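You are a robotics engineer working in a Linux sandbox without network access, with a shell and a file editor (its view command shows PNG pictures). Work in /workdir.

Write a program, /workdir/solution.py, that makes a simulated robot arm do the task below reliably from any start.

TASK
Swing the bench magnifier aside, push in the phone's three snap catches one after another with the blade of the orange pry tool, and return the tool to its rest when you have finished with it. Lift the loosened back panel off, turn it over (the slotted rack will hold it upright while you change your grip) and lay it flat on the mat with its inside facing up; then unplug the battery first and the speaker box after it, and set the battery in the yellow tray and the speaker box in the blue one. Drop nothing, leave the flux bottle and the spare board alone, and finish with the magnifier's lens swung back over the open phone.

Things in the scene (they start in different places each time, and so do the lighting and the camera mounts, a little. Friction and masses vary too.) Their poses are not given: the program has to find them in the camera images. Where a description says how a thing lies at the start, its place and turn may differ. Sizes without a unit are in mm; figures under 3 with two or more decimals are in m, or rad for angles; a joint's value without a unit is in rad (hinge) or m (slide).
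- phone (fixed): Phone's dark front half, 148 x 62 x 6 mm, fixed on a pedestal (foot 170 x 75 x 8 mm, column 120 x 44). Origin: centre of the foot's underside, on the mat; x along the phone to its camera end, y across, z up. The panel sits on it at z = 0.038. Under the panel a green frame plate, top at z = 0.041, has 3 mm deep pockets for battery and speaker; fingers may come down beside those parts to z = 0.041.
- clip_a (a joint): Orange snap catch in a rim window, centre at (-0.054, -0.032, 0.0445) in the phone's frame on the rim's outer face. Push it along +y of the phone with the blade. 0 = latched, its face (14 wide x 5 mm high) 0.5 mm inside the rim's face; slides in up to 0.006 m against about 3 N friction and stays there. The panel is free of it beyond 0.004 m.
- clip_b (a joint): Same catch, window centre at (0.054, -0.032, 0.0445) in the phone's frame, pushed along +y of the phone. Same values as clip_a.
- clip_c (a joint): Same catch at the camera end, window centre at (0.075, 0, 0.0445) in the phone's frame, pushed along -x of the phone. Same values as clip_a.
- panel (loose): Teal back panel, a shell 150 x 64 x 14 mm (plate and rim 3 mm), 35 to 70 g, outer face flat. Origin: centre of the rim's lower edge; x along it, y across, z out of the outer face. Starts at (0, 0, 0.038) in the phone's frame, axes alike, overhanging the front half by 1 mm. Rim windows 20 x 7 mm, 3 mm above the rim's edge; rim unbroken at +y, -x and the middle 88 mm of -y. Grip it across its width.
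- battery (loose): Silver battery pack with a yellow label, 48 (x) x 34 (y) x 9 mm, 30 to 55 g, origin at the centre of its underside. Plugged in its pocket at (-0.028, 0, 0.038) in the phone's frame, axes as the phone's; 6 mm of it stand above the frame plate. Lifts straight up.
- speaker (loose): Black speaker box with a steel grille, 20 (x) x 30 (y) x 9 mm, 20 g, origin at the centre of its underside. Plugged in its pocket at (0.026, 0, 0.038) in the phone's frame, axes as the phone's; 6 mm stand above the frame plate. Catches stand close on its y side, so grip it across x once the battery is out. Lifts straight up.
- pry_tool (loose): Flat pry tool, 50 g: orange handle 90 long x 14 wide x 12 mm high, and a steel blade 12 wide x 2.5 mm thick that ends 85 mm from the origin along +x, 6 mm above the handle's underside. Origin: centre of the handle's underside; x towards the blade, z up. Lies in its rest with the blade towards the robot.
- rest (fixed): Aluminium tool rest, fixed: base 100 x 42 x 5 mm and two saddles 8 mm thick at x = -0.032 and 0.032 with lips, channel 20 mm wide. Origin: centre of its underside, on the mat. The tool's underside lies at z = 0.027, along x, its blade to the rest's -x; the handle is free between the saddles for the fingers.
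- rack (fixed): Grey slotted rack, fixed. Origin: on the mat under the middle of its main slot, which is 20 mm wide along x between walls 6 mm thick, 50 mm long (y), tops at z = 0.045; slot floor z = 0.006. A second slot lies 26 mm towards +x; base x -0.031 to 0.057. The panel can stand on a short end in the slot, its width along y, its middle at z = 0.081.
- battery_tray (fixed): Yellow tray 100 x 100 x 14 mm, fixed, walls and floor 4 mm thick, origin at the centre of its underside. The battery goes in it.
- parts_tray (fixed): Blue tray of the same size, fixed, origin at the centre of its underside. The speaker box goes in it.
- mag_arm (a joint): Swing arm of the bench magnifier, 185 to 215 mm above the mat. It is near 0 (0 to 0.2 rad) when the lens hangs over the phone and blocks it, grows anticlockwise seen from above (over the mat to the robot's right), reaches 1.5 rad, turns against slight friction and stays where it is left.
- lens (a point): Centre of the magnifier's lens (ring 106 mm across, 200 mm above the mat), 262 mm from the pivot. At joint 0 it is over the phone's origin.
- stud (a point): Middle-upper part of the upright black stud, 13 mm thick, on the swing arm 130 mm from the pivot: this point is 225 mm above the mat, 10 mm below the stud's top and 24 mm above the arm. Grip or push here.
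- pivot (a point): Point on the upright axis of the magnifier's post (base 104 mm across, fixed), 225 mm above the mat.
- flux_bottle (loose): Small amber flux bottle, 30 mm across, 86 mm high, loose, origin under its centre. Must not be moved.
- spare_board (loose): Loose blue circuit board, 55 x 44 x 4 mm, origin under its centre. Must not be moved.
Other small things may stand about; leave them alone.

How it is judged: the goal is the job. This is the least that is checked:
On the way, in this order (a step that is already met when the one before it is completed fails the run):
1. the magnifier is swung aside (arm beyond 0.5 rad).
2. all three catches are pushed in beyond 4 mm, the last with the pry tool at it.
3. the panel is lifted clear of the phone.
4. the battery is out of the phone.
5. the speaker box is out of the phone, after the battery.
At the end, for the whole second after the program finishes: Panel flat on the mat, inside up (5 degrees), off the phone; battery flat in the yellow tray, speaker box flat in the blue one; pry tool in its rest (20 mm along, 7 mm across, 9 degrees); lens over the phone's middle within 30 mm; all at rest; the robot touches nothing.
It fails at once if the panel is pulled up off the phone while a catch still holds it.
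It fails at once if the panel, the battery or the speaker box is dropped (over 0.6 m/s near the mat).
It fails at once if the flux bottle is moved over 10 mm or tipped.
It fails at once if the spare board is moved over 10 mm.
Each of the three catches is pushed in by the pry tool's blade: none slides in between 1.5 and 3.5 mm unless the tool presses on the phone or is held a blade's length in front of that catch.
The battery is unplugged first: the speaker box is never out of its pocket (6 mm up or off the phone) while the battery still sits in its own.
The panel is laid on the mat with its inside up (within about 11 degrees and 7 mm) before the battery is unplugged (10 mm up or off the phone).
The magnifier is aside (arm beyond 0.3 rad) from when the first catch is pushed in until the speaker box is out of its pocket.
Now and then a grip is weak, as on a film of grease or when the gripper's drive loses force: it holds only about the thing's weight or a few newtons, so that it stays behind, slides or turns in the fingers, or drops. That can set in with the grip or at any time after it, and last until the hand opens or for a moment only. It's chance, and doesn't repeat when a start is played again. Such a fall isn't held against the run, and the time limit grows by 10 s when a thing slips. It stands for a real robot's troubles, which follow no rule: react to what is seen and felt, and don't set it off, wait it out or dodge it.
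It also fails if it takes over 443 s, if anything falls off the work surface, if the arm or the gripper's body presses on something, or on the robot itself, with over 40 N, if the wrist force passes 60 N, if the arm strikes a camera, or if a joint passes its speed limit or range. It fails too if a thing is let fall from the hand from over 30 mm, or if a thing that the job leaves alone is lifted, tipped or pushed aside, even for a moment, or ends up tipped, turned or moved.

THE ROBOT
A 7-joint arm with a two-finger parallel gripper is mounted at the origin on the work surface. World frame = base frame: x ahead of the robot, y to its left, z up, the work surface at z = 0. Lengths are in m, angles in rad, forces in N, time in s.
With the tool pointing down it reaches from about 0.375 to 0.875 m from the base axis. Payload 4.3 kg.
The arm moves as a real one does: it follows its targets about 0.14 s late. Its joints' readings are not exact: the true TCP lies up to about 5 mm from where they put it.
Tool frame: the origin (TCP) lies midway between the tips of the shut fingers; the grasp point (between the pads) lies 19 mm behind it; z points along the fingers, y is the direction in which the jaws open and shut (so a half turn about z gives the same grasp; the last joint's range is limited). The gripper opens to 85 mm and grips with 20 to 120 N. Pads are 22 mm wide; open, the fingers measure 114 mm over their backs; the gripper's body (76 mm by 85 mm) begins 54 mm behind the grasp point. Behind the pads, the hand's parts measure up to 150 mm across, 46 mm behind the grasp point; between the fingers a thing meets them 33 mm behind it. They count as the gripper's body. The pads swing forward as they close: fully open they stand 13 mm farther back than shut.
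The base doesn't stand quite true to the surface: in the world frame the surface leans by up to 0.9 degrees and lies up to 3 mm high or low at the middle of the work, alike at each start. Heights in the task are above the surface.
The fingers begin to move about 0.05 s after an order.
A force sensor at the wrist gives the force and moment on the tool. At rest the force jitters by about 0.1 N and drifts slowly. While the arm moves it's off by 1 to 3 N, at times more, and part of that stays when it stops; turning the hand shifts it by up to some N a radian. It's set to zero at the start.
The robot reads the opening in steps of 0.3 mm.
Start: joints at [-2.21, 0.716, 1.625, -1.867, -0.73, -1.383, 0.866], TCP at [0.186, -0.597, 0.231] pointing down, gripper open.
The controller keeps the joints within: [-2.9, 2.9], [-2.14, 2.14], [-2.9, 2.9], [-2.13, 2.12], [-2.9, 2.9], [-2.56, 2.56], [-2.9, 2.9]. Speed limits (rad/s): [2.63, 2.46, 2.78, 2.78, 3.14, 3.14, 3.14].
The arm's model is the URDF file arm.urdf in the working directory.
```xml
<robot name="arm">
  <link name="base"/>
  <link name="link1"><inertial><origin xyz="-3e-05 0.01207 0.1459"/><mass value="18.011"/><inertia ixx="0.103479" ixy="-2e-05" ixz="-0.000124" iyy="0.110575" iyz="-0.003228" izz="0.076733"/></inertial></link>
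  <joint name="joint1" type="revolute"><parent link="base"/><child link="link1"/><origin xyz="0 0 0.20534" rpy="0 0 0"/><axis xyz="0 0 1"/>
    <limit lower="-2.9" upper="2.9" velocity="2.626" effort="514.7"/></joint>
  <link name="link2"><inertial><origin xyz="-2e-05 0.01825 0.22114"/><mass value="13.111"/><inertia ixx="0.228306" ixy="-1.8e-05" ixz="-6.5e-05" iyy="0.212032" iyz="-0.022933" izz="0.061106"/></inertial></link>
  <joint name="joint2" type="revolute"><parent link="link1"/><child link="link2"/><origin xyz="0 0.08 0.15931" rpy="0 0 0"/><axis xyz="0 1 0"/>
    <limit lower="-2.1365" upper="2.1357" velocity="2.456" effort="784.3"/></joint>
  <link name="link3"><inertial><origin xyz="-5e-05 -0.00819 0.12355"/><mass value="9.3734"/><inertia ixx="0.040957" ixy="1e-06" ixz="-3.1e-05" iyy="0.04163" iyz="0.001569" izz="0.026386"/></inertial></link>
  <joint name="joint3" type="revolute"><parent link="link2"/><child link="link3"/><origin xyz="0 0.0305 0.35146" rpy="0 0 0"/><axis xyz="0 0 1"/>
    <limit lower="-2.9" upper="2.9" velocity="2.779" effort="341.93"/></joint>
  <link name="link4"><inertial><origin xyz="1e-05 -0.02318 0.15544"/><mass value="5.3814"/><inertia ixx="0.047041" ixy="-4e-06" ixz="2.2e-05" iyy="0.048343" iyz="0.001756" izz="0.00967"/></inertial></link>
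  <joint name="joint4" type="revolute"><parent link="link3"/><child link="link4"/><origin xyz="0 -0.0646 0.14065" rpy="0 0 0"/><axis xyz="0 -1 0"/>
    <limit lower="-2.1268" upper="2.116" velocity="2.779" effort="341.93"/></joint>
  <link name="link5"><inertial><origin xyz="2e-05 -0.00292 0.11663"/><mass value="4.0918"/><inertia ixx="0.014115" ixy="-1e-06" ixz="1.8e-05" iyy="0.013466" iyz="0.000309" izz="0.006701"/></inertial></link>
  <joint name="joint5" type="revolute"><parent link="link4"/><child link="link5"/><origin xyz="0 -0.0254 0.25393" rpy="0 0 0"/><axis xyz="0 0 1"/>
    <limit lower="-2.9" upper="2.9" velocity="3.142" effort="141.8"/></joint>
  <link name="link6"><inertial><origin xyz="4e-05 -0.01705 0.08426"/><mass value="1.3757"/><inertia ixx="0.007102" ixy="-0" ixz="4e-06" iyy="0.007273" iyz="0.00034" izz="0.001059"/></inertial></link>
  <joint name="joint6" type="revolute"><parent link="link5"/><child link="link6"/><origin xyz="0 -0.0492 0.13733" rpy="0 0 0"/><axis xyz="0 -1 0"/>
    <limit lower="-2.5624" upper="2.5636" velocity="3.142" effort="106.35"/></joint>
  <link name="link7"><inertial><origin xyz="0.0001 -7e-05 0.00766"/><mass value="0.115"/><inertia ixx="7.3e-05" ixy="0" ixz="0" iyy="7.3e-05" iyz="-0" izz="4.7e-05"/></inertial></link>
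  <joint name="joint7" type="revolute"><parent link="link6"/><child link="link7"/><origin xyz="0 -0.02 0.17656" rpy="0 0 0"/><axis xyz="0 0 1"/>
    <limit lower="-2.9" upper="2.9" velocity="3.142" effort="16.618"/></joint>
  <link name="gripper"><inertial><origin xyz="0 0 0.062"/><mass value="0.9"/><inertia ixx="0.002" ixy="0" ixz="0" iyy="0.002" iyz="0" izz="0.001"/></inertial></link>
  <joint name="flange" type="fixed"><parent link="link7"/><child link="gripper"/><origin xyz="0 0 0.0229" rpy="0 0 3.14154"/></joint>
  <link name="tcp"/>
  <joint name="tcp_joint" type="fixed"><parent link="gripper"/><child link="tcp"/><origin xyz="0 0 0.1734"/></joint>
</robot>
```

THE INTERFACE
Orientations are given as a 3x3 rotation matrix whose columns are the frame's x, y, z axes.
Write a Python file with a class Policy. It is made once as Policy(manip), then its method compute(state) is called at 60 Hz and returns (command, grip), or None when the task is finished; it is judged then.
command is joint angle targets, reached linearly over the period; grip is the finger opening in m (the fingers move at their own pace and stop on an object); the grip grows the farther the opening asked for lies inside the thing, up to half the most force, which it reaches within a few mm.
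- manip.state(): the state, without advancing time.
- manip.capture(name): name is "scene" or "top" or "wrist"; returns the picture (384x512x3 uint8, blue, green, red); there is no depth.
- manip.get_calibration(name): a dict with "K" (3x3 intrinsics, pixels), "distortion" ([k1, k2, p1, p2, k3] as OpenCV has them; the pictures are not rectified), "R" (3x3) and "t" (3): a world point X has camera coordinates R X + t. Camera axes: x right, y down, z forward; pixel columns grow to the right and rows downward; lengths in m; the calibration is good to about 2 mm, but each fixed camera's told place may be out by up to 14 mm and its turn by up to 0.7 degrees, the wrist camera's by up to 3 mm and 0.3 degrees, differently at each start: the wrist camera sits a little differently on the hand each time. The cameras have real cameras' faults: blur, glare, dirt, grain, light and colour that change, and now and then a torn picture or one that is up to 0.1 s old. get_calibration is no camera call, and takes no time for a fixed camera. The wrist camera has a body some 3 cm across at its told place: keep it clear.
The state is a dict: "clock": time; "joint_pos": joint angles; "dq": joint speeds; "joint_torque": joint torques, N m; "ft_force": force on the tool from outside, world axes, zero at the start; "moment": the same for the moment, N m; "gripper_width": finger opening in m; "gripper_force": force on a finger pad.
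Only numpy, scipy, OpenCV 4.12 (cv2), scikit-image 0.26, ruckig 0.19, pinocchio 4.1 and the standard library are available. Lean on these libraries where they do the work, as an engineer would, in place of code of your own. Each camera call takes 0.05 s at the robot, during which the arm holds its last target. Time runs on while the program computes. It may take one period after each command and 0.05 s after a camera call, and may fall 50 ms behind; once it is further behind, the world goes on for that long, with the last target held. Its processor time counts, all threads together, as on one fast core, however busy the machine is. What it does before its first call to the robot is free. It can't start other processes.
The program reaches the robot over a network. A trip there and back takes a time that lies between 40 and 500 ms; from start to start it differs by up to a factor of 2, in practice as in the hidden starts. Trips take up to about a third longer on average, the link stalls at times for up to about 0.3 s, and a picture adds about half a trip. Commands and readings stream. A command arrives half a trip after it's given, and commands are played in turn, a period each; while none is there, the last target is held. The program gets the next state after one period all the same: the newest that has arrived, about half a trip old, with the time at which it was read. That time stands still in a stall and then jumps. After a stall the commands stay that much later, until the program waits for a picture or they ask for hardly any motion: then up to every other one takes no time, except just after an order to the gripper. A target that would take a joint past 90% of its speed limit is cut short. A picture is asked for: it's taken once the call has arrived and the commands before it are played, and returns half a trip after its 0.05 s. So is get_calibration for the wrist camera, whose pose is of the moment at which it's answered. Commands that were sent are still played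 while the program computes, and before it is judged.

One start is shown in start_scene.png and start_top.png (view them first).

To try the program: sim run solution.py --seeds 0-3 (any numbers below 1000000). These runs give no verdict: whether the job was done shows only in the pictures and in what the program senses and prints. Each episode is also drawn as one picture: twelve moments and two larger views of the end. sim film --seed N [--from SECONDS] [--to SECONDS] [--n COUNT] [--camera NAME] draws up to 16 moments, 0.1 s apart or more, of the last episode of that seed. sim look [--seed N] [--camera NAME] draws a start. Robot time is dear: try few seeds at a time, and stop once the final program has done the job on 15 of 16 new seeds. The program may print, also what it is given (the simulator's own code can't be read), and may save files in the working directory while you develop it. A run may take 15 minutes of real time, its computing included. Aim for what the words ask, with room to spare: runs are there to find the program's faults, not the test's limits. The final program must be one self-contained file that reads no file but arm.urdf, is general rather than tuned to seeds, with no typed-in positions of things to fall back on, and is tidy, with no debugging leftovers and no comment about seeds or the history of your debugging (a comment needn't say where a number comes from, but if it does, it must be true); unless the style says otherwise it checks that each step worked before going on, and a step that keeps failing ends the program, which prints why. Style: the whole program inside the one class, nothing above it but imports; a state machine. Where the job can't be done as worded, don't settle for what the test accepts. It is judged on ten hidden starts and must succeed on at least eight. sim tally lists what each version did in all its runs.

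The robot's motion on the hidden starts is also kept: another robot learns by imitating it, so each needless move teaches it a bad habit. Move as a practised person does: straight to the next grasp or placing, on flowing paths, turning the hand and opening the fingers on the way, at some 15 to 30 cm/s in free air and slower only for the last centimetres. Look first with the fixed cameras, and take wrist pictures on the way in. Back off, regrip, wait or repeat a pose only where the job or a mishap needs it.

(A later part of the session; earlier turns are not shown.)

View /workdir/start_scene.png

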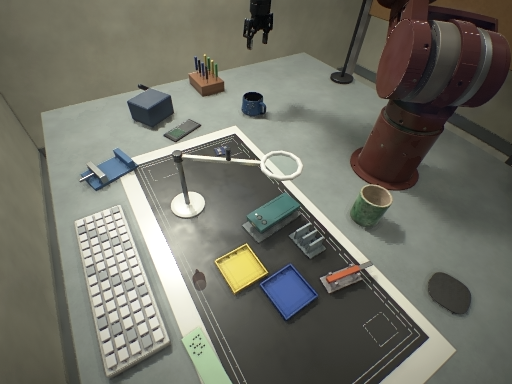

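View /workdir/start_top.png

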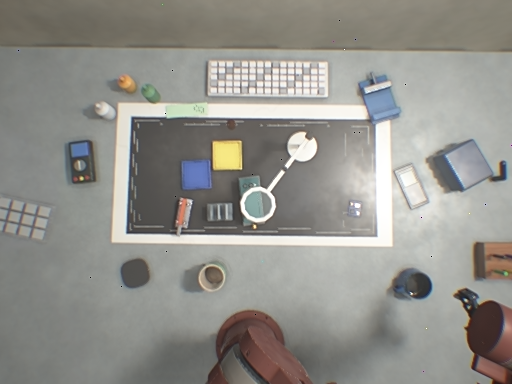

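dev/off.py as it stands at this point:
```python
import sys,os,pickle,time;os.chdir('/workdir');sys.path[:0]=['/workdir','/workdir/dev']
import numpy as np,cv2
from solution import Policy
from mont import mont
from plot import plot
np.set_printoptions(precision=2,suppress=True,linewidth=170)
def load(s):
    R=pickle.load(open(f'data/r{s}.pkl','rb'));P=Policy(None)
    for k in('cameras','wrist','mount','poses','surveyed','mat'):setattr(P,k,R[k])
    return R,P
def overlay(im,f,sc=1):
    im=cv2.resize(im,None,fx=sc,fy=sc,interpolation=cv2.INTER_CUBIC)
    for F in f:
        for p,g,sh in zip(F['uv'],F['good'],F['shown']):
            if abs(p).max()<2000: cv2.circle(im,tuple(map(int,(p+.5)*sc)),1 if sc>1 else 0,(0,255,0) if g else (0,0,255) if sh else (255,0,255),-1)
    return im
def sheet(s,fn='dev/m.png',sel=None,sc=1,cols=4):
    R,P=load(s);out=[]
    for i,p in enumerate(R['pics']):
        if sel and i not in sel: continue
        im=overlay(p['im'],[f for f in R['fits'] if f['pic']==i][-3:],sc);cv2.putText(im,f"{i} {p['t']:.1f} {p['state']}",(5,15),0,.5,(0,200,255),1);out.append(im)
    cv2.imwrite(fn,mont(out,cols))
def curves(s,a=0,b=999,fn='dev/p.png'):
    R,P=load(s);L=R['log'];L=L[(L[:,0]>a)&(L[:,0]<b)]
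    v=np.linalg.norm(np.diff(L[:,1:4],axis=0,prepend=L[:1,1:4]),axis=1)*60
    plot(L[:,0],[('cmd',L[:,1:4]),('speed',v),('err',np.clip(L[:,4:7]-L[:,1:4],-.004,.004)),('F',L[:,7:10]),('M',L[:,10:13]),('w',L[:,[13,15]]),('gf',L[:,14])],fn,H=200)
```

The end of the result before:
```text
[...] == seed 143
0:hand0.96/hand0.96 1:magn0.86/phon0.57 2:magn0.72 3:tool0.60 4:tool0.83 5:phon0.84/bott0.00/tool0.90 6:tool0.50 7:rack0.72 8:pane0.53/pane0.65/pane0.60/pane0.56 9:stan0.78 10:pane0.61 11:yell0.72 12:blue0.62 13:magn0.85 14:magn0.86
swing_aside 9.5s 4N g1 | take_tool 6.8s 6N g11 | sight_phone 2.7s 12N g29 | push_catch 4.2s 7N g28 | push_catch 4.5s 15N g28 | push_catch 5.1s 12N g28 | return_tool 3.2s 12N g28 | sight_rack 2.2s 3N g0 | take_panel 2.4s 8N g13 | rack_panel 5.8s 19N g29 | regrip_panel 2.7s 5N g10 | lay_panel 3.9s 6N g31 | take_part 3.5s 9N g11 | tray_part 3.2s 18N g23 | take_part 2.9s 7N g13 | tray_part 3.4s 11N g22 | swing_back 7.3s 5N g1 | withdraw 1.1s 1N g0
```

```bash
cd /workdir/dev; python -c "
from off import *
curves(110,14,29,'dev/p.png')
out=[]
for s,sel in((7,(7,8,9,10)),(110,(3,4,5,7)),(143,(3,5,8,10))):
  R,P=load(s)
  for i in sel:
    p=R['pics'][i];F=[f for f in R['fits'] if f['pic']==i]
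    for f in F[:4]:
      d=np.linalg.inv(f['start'])@f['pose'];print(s,i,f['name'],round(f['q'],2),f['pose'][:3,3]*1e3,d[:3,3]*1e3,np.degrees(cv2.Rodrigues(d[:3,:3].copy())[0].ravel()),f['swell'])
    out.append(overlay(p['im'],F[:1] if i!=5 else F[-1:]))
cv2.imwrite('dev/m.png',mont(out,4))
"
```

View /workdir/dev/p.png

View /workdir/dev/m.png

```text
7 7 panel 0.39 [510.81 300.58 147.33] [-0.03 -0.08  0.11] [-0.01 -0.04 -0.1 ] [0.1]
7 7 panel 0.43 [510.53 298.29 147.5 ] [ 0.14 -0.1   2.43] [-0.01  1.52 -0.08] [0.11]
7 7 panel 0.41 [513.59 322.59 153.28] [-0.59  0.02 -0.41] [-0.02 -0.09 -0.05] [-0.04]
7 7 panel 0.06 [515.19 335.65 161.92] [-2.97  0.11 -2.13] [-0.    1.37  0.04] [-0.13]
7 8 standing 0.37 [510.26 293.24   6.29] [ 0.29 -0.57 -0.01] [-0.28 -0.45 -0.11] [0.17]
7 9 panel 0.97 [480.87  -4.49  38.  ] [-6.61 -9.81  0.  ] [ 0. -0. -0.] [-0.01]
7 9 standing 0.77 [512.87 319.1    6.09] [0.09 0.21 0.  ] [ 0.12  0.07 -0.01] [0.28]
7 9 standing 1.0 [509.73 293.21   6.05] [ 0.05 -0.05  0.09] [0.25 0.12 0.1 ] [0.02]
7 10 panel 0.37 [651.92 343.63  14.05] [-1.05 -1.25 -0.05] [0.   0.   0.46] [0.11]
110 3 tool 0.84 [494.77 383.05  26.98] [ 0.09 -0.51 -0.02] [0.   0.   0.73] [0.12]
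110 4 phone 1.0 [520.96  11.84   0.02] [ 0.11 -0.19  0.02] [-0.    0.    0.18] [-0.23]
110 4 bottle 0.9 [674.37   9.92   0.  ] [-1.23 -0.83  0.  ] [-0.    0.    0.91] [0.]
110 4 tool 0.84 [521.41  84.14 101.55] [-0.45 -0.05 -0.14] [-0.01 -0.01 -0.03] [-0.84]
110 4 tool 0.94 [521.62  84.25  97.2 ] [-0.35 -0.26 -4.49] [-0.    2.74 -0.08] [-0.58]
110 5 tool 0.88 [494.73 382.98  77.1 ] [-0.37  0.22 -0.12] [-0.01 -0.01 -0.08] [-0.65]
110 5 tool 0.99 [494.71 383.19  72.85] [-0.38  0.01 -4.37] [-0.    3.04 -0.17] [-0.44]
110 5 tool 0.99 [493.62 383.2   70.69] [-1.15 -0.1   1.14] [ 0.   -0.99 -0.13] [-0.19]
110 5 tool 0.97 [492.96 383.2   69.26] [-0.63 -0.18  0.04] [ 0.    0.89 -0.1 ] [-0.09]
110 7 phone 0.99 [520.61  11.03  -0.14] [-0.34 -0.81 -0.14] [-0.   0.  -0.8] [-0.29]
110 7 bottle 0.92 [673.82   8.01  -0.01] [-0.55  0.09 -0.01] [-0.    0.    0.99] [-0.22]
110 7 tool 0.89 [521.54  82.04 101.83] [-0.59 -0.22 -0.22] [ 0.    0.03 -0.1 ] [-0.23]
110 7 tool 0.96 [521.46  80.98 102.54] [-1.65 -0.14  0.5 ] [ 0.    0.21 -0.12] [-0.23]
143 3 tool 0.6 [592.39 228.01  26.99] [ 0.53 -1.2  -0.01] [0.   0.   0.28] [-0.31]
143 5 phone 0.84 [492.69  54.06   0.01] [0.92 0.75 0.01] [-0.    0.    1.49] [-0.14]
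143 5 bottle 0.0 [741.12 -51.1    0.  ] [0. 0. 0.] [0. 0. 0.] [0.]
143 5 tool 0.9 [483.21 127.8  101.71] [-0.24 -0.29 -0.09] [ 0.    0.03 -0.13] [-0.03]
143 8 panel 0.53 [425.14 249.8  146.5 ] [-0.63  0.32  0.31] [-0.01 -0.33  0.17] [-0.89]
143 8 panel 0.65 [425.05 249.43 145.6 ] [-1.53  0.35 -0.06] [-0.04 -1.05  0.2 ] [-0.06]
143 8 panel 0.6 [420.61 234.57 148.62] [-0.22  0.36  0.41] [-0.02 -0.2   0.13] [0.04]
143 8 panel 0.56 [418.91 231.11 145.46] [ 0.52 -0.26  0.59] [-0.02  0.28 -0.1 ] [0.05]
143 10 panel 0.61 [689.64 307.03  14.05] [-0.49  0.03 -0.05] [-0.   -0.   -0.35] [0.44]
```

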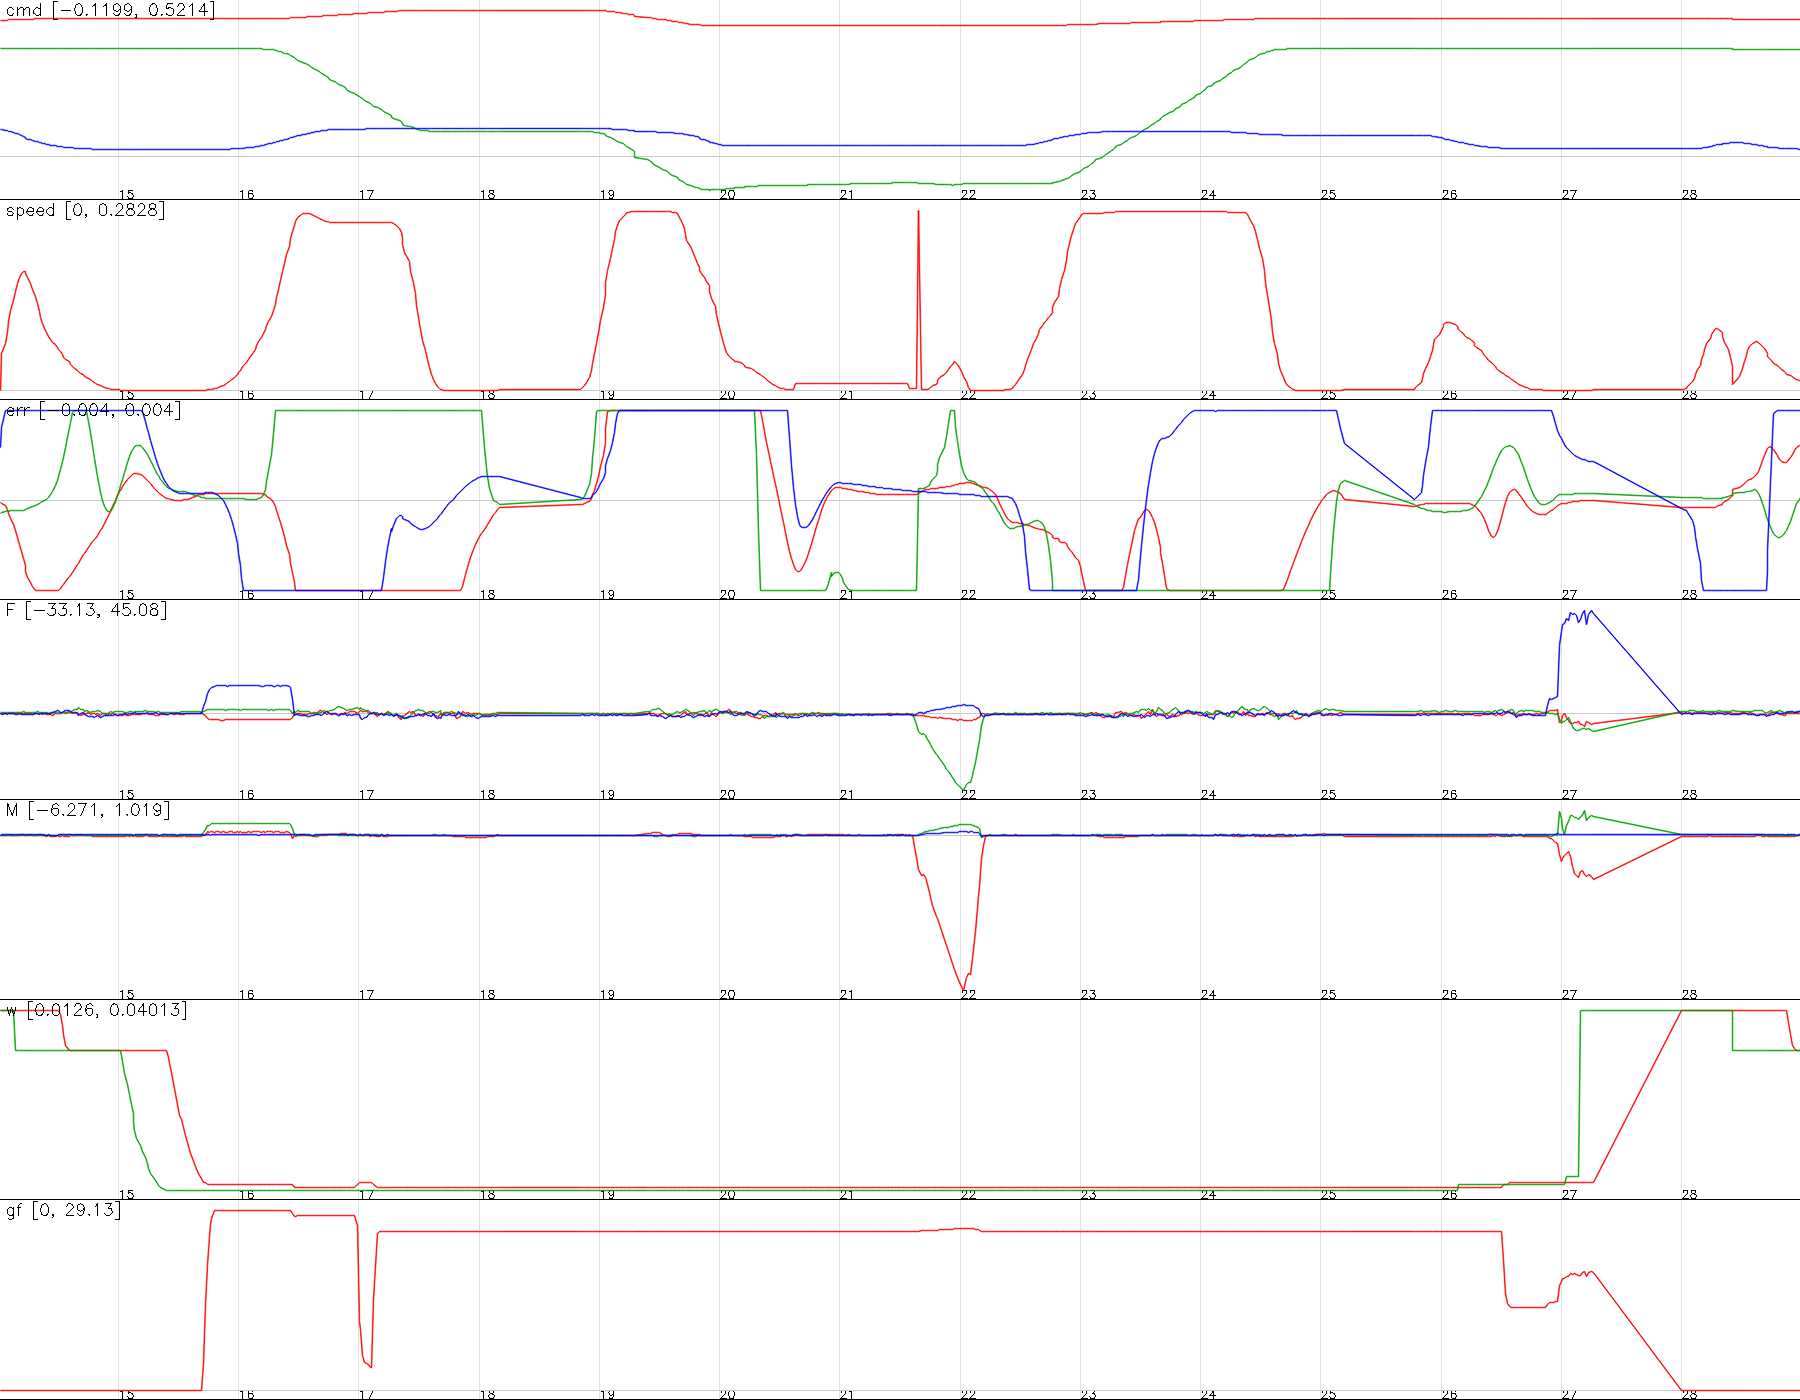

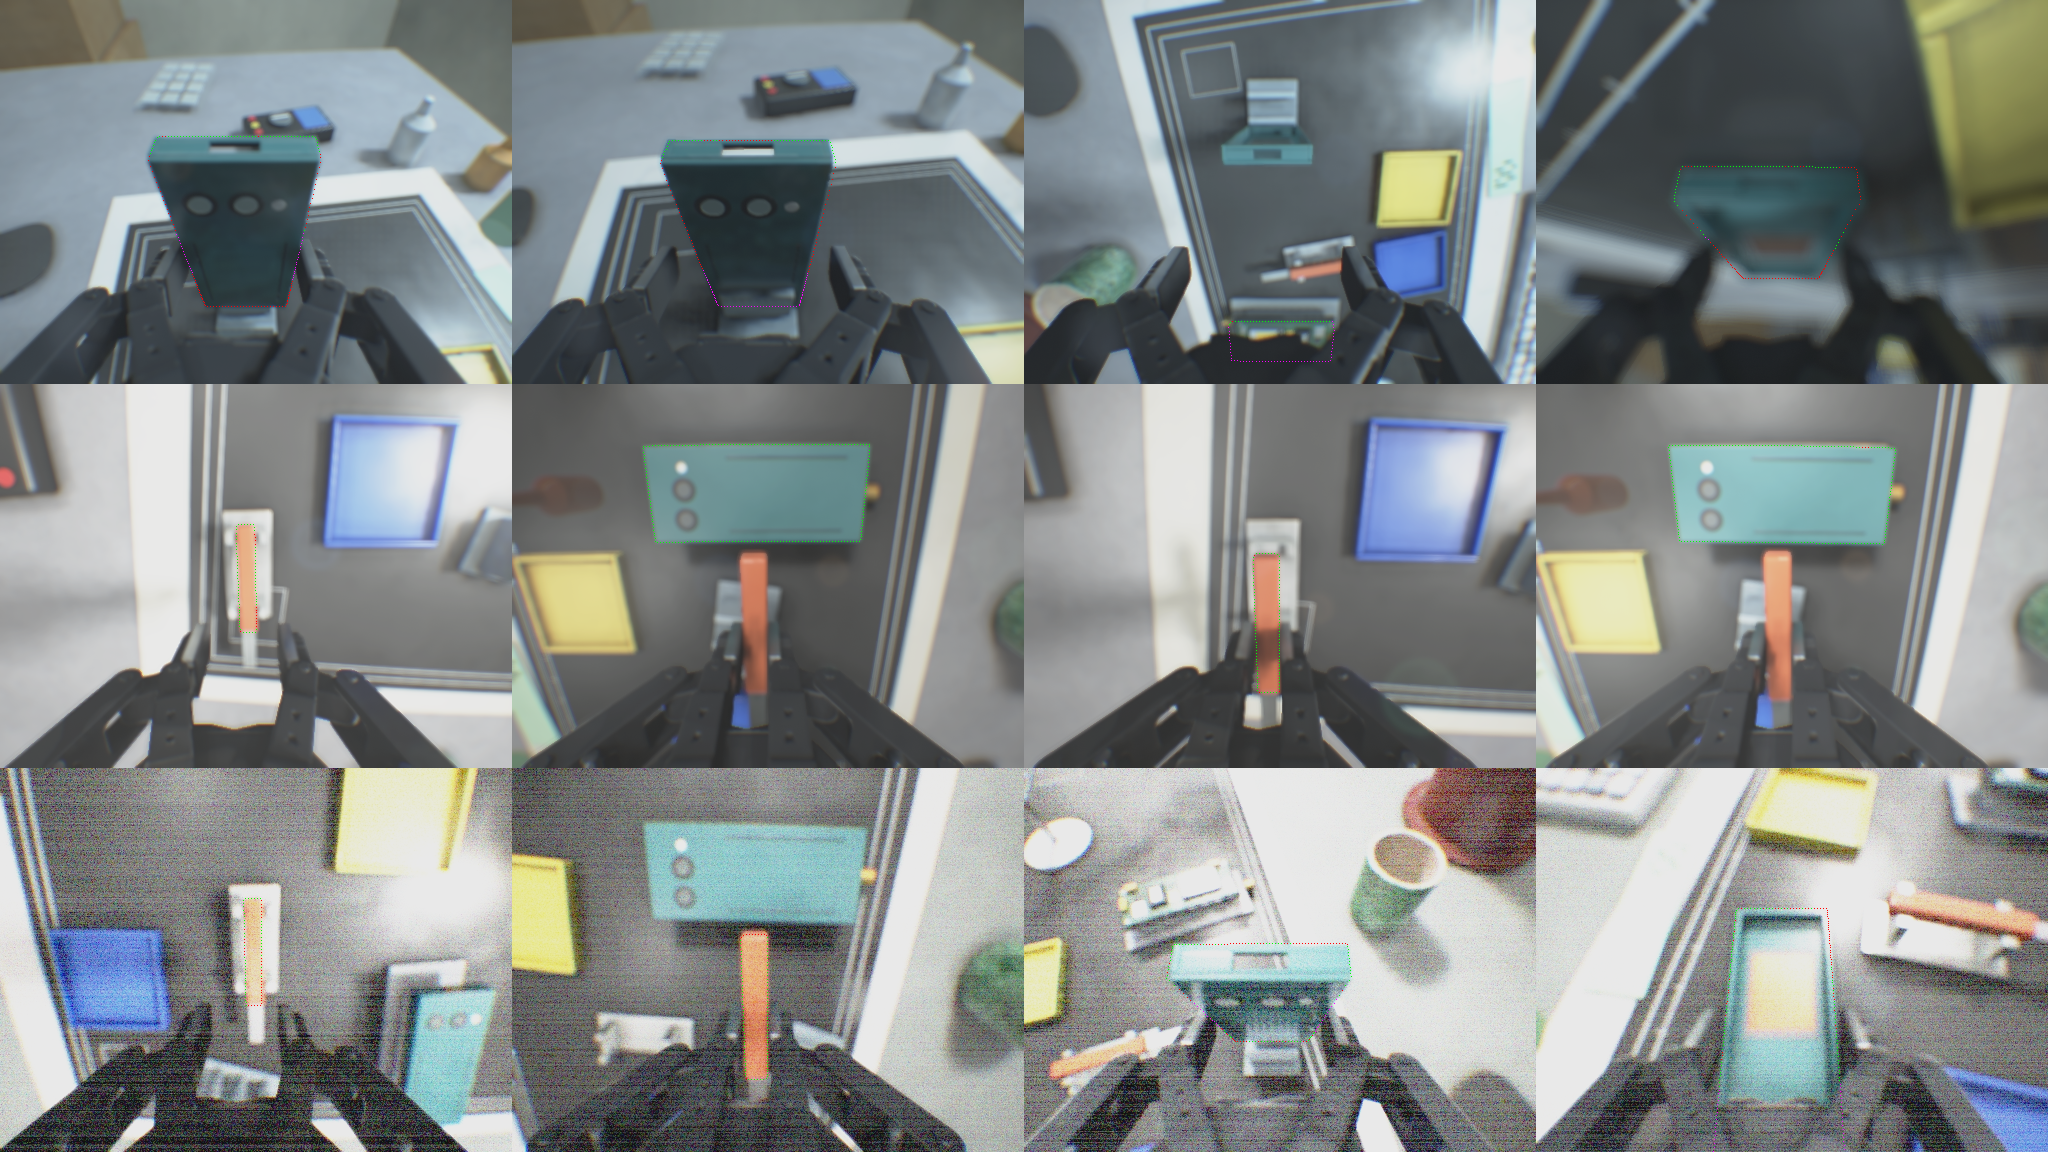

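```bash
cd /workdir/dev; cat > t8.py <<'E'
from off import *
import glob,re
seeds=sorted(int(re.findall(r'r(\d+)\.pkl',f)[0]) for f in glob.glob('data/r[0-9]*.pkl'))
if len(sys.argv)>1:seeds=list(map(int,sys.argv[1:]))
for s in seeds:
    R,P=load(s);L=R['log'];o=[]
    # light grip forces
    ch=np.flatnonzero((np.diff(L[:,15])>.0008)&(np.diff(L[:,15])<.0013)&(L[:-1,14]>15))
    print('seed',s,'light',[round(L[min(i+35,len(L)-1),14]) for i in ch])
    for i,p in enumerate(R['pics']):
        if not p['held']:continue
        n=p['held'];v=P.make_view(p['im'],p['hand'],p['opening']);ex=p['hand']@p['in_hand'];row=[]
        if n=='tool':v['open'][:]=255
        for w in(0,.15,.3):
            sh=[(c,tuple(np.add(col,np.multiply(w,P.DARK)))) for c,col in P.shapes[n]]
            _,a=P.fit(sh,ex,v,(0.0005,0.0005,0.0004,0.002,0.004,0.005),own=True)
            T,q=P.fit(sh,ex,v,(0.003,0.0005,0.003,0.003,0.04,0.005),own=True)
            tip=P.BLADE_TIP if n=='tool' else (-.075*np.sign(ex[2,0]),0,.007)
            d=ex[:3,:3].T@(P.apply(T,tip)-P.apply(ex,tip))*1e3
            row.append(f'{a:.2f} {q:.2f} x{d[0]:5.1f} z{d[2]:5.1f}')
        print('   ',i,n[:4],' | '.join(row))
E
python t8.py; python -c "
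from off import *
curves(7,36,45,'dev/p.png')"
```

View /workdir/dev/p.png

```text
seed 0 light [16, 11]
    4 tool 0.95 0.99 x -0.4 z -2.5 | 0.93 1.00 x -0.3 z -2.8 | 0.92 1.00 x -0.1 z -3.3
    7 pane 0.60 0.69 x  0.4 z  1.4 | 0.58 0.60 x  0.4 z  1.3 | 0.53 0.56 x  1.0 z  1.0
seed 1 light [13, 12]
    4 tool 0.88 0.95 x  1.3 z -2.1 | 0.88 0.95 x  1.3 z -2.1 | 0.88 0.95 x  1.3 z -2.2
    7 pane 0.95 0.95 x  0.7 z  1.1 | 0.96 0.96 x  0.6 z  1.0 | 0.90 0.91 x  0.5 z  0.8
seed 2 light [13, 12, 0]
    4 tool 0.81 0.86 x  2.3 z  0.6 | 0.81 0.87 x  2.2 z  0.8 | 0.83 0.87 x  2.1 z  1.0
    7 pane 1.00 1.00 x  0.8 z  1.0 | 1.00 1.00 x  0.9 z  0.9 | 0.89 0.89 x  0.9 z  0.8
seed 3 light [14, 12, 0]
    4 tool 0.82 0.87 x  0.8 z -2.2 | 0.81 0.87 x  0.9 z -2.4 | 0.81 0.87 x  0.8 z -2.4
    7 pane 0.70 0.60 x  0.3 z  1.2 | 0.73 0.76 x  0.3 z -0.0 | 0.75 0.82 x  0.4 z  0.3
seed 4 light [15, 0, 14, 11, 11, 11]
    4 tool 0.82 0.82 x -0.8 z -0.3 | 0.85 0.85 x -0.7 z -0.4 | 0.88 0.86 x -0.6 z -0.6
    7 pane 0.80 0.82 x  0.0 z  0.3 | 0.85 0.84 x -0.0 z  0.5 | 0.92 0.89 x -0.1 z  0.3
seed 5 light [15, 0, 14, 11, 11, 11]
    4 tool 0.91 0.93 x  0.7 z -2.0 | 0.92 0.95 x  1.0 z -2.5 | 0.92 0.95 x  0.9 z -2.5
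    7 pane 0.92 0.96 x  0.8 z  1.3 | 0.93 0.97 x  0.9 z  1.2 | 0.80 0.84 x  0.9 z  0.9
seed 6 light [16, 0, 14, 11, 11, 11]
    4 tool 0.81 0.82 x  0.1 z -0.6 | 0.82 0.81 x -0.0 z -0.6 | 0.78 0.80 x  0.0 z -0.8
    7 pane 0.66 0.66 x  0.5 z  0.8 | 0.68 0.69 x  0.6 z  0.7 | 0.77 0.78 x  0.6 z  0.5
seed 7 light [15, 0, 14, 13, 12, 11]
    4 tool 0.92 0.98 x  1.0 z -2.9 | 0.93 0.98 x  1.0 z -3.2 | 0.90 0.95 x  0.9 z -3.3
    7 pane 0.39 0.43 x  0.4 z  4.4 | 0.44 0.44 x  0.5 z  1.3 | 0.72 0.68 x  0.6 z -0.8
seed 18 light [16, 0, 14, 10, 11, 10]
    4 tool 0.94 0.98 x  0.5 z -2.0 | 0.93 1.00 x  0.5 z -2.1 | 0.93 1.00 x  0.5 z -2.1
    7 pane 0.78 0.76 x  0.2 z  0.6 | 0.86 0.88 x  0.1 z  0.2 | 0.90 0.90 x  0.1 z  0.6
seed 110 light [13, 0, 16, 0, 10, 11, 11]
    4 tool 0.84 0.94 x -0.2 z -8.6 | 0.83 0.86 x -0.4 z -4.0 | 0.82 0.94 x -0.2 z -8.7
    5 tool 0.88 0.99 x -0.2 z -8.9 | 0.90 1.00 x -0.2 z -8.9 | 0.89 1.00 x -0.2 z -8.9
    7 tool 0.89 0.96 x -1.6 z  0.2 | 0.89 0.96 x -1.7 z  0.1 | 0.88 0.95 x -1.7 z  0.1
    10 pane 0.64 0.70 x  0.6 z -2.5 | 0.67 0.73 x  0.7 z -1.2 | 0.74 0.78 x  1.0 z -0.4
seed 143 light [15, 0, 13, 16, 0, 11, 11]
    5 tool 0.90 0.99 x -2.2 z  1.8 | 0.90 1.00 x -2.3 z  1.9 | 0.90 1.00 x -2.4 z  2.1
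    8 pane 0.53 0.65 x -1.6 z -1.4 | 0.63 0.70 x -1.6 z -1.3 | 0.71 0.73 x -1.5 z -1.5
```

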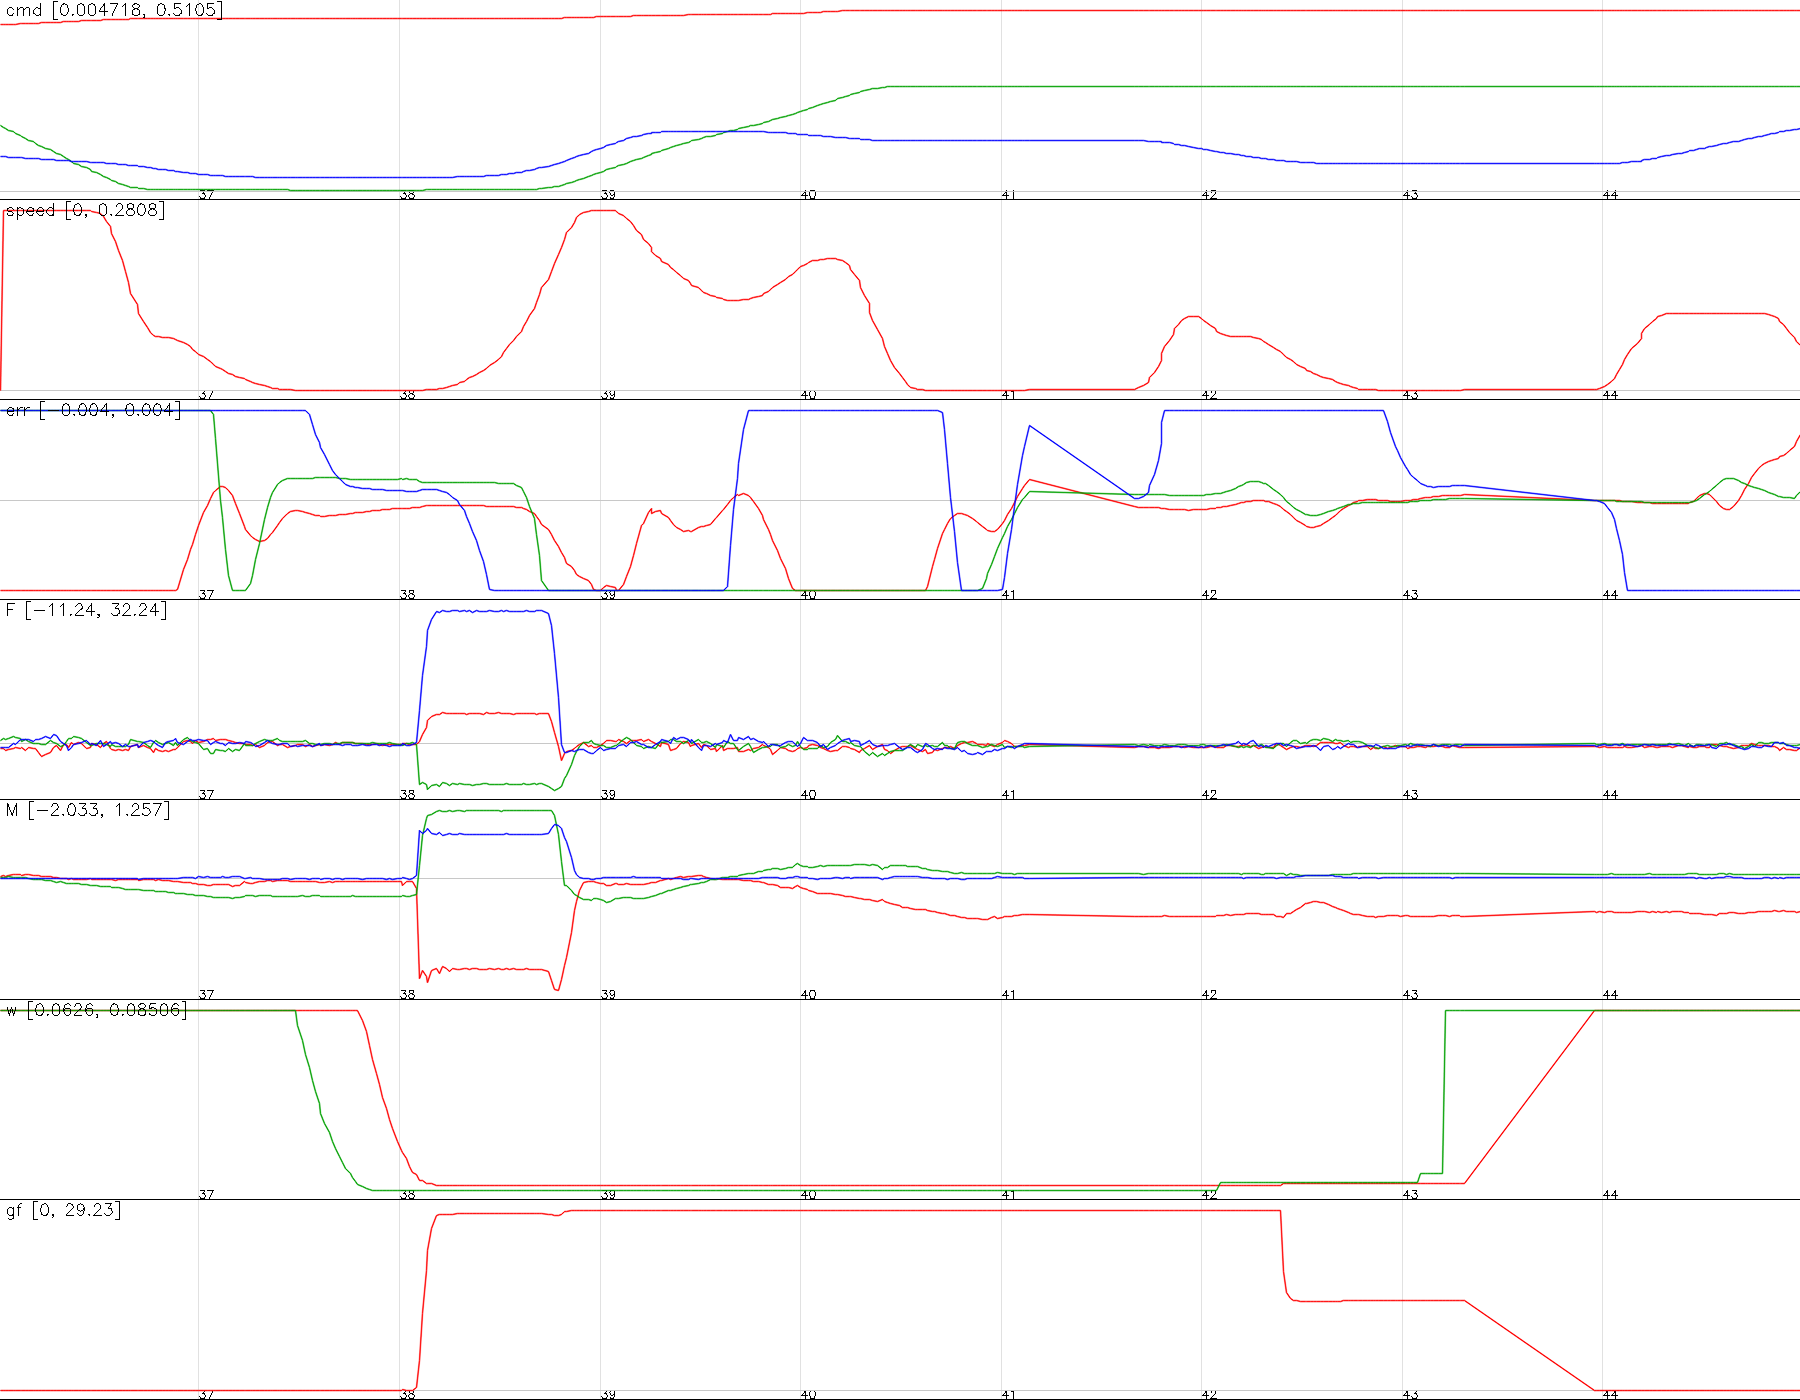

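```bash
cd /workdir/dev; cat > t9.py <<'E'
from off import *
import glob,re
for s in sorted(int(re.findall(r'r(\d+)\.pkl',f)[0]) for f in glob.glob('data/r[0-9]*.pkl')):
    R,P=load(s);L=R['log'];o=[]
    firm=np.zeros(len(L),bool)
    for w in(.014,.064,.034,.02):firm|=abs(L[:,15]-(w-.0014))<1e-6
    idx=np.flatnonzero(firm)
    for seg in np.split(idx,np.flatnonzero(np.diff(idx)>1)+1):
        f=L[seg,14];h=np.maximum.accumulate(f);k=h>12
        if k.any():o.append(round(float((f[k]/h[k]).min()),2))
    sh=[]
    for p in R['pics']:
        v=P.make_view(p['im'],p['hand'],p['opening']);T=R['poses']['phone']@P.frame(0,0,.038)
        for tag,T,ok in(('open',T,p['state'] in('rack_panel','lay_panel','tray_part','swing_back')),('laid',R['poses']['panel'],p['state'] in('lay_panel','tray_part','swing_back')),('shut',T,p['state'] in('sight_phone','sight_rack'))):
            u=P.project(v,P.apply(T,P.shapes['panel'][0][0]*.8))
            if ok and (P.sample(v['open'],u[None])>0).mean()>.7:
                c,col=P.shapes['panel'][0];m=c.mean(0);l=P.light(v,T,np.vstack([m+k*(c-m) for k in(.2,.4,.6,.8)]));h=l-l.mean(1,keepdims=True)
                sh.append(f"{tag}{np.mean(h@col>.8*np.linalg.norm(h,axis=1)*np.linalg.norm(col)):.2f}/{np.mean(h@col>.9*np.linalg.norm(h,axis=1)*np.linalg.norm(col)):.2f}")
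    print(s,o,*sorted(sh))
E
python t9.py
```

```text
0 [0.94, 0.99, 1.0, 0.96, 0.97, 0.0] open0.01/0.00 open0.19/0.00 open0.34/0.11 shut1.00/1.00
1 [0.96, 0.99, 1.0, 0.97, 0.97, 0.0] open0.53/0.50 open0.56/0.45 open0.67/0.61 open0.72/0.62 shut1.00/1.00
2 [0.96, 1.0, 1.0, 0.98, 0.93, 0.0] open0.00/0.00 open0.00/0.00 open0.00/0.00 shut0.97/0.97 shut1.00/0.99
3 [0.96, 0.99, 1.0, 0.93, 0.96, 0.0] laid0.62/0.62 open0.42/0.23 shut1.00/1.00
4 [0.96, 1.0, 1.0, 0.97, 0.97] laid0.62/0.62 laid0.62/0.62 open0.28/0.03 open0.39/0.09 open0.78/0.72 shut1.00/1.00
5 [0.94, 0.99, 1.0, 0.97, 0.96] laid0.66/0.66 laid0.66/0.66 open0.00/0.00 open0.12/0.00 shut1.00/1.00
6 [0.97, 0.99, 1.0, 1.0, 0.96] open0.44/0.26 open0.48/0.36 open0.50/0.34 shut1.00/1.00
7 [0.97, 0.99, 1.0, 0.98, 0.97] laid0.88/0.88 open0.74/0.54 open0.88/0.71 shut1.00/0.99
18 [0.96, 0.99, 1.0, 0.96, 0.97] laid0.34/0.28 laid0.62/0.62 open0.00/0.00 open0.00/0.00 open0.00/0.00 shut1.00/1.00
110 [0.12, 0.97, 0.29, 1.0, 0.96, 0.97] open0.42/0.17 open0.62/0.59 open0.91/0.75 shut1.00/1.00 shut1.00/1.00 shut1.00/1.00
143 [0.96, 0.1, 1.0, 0.96, 0.97] laid0.66/0.62 open0.18/0.14 open0.22/0.16 open0.25/0.10 shut1.00/1.00
```

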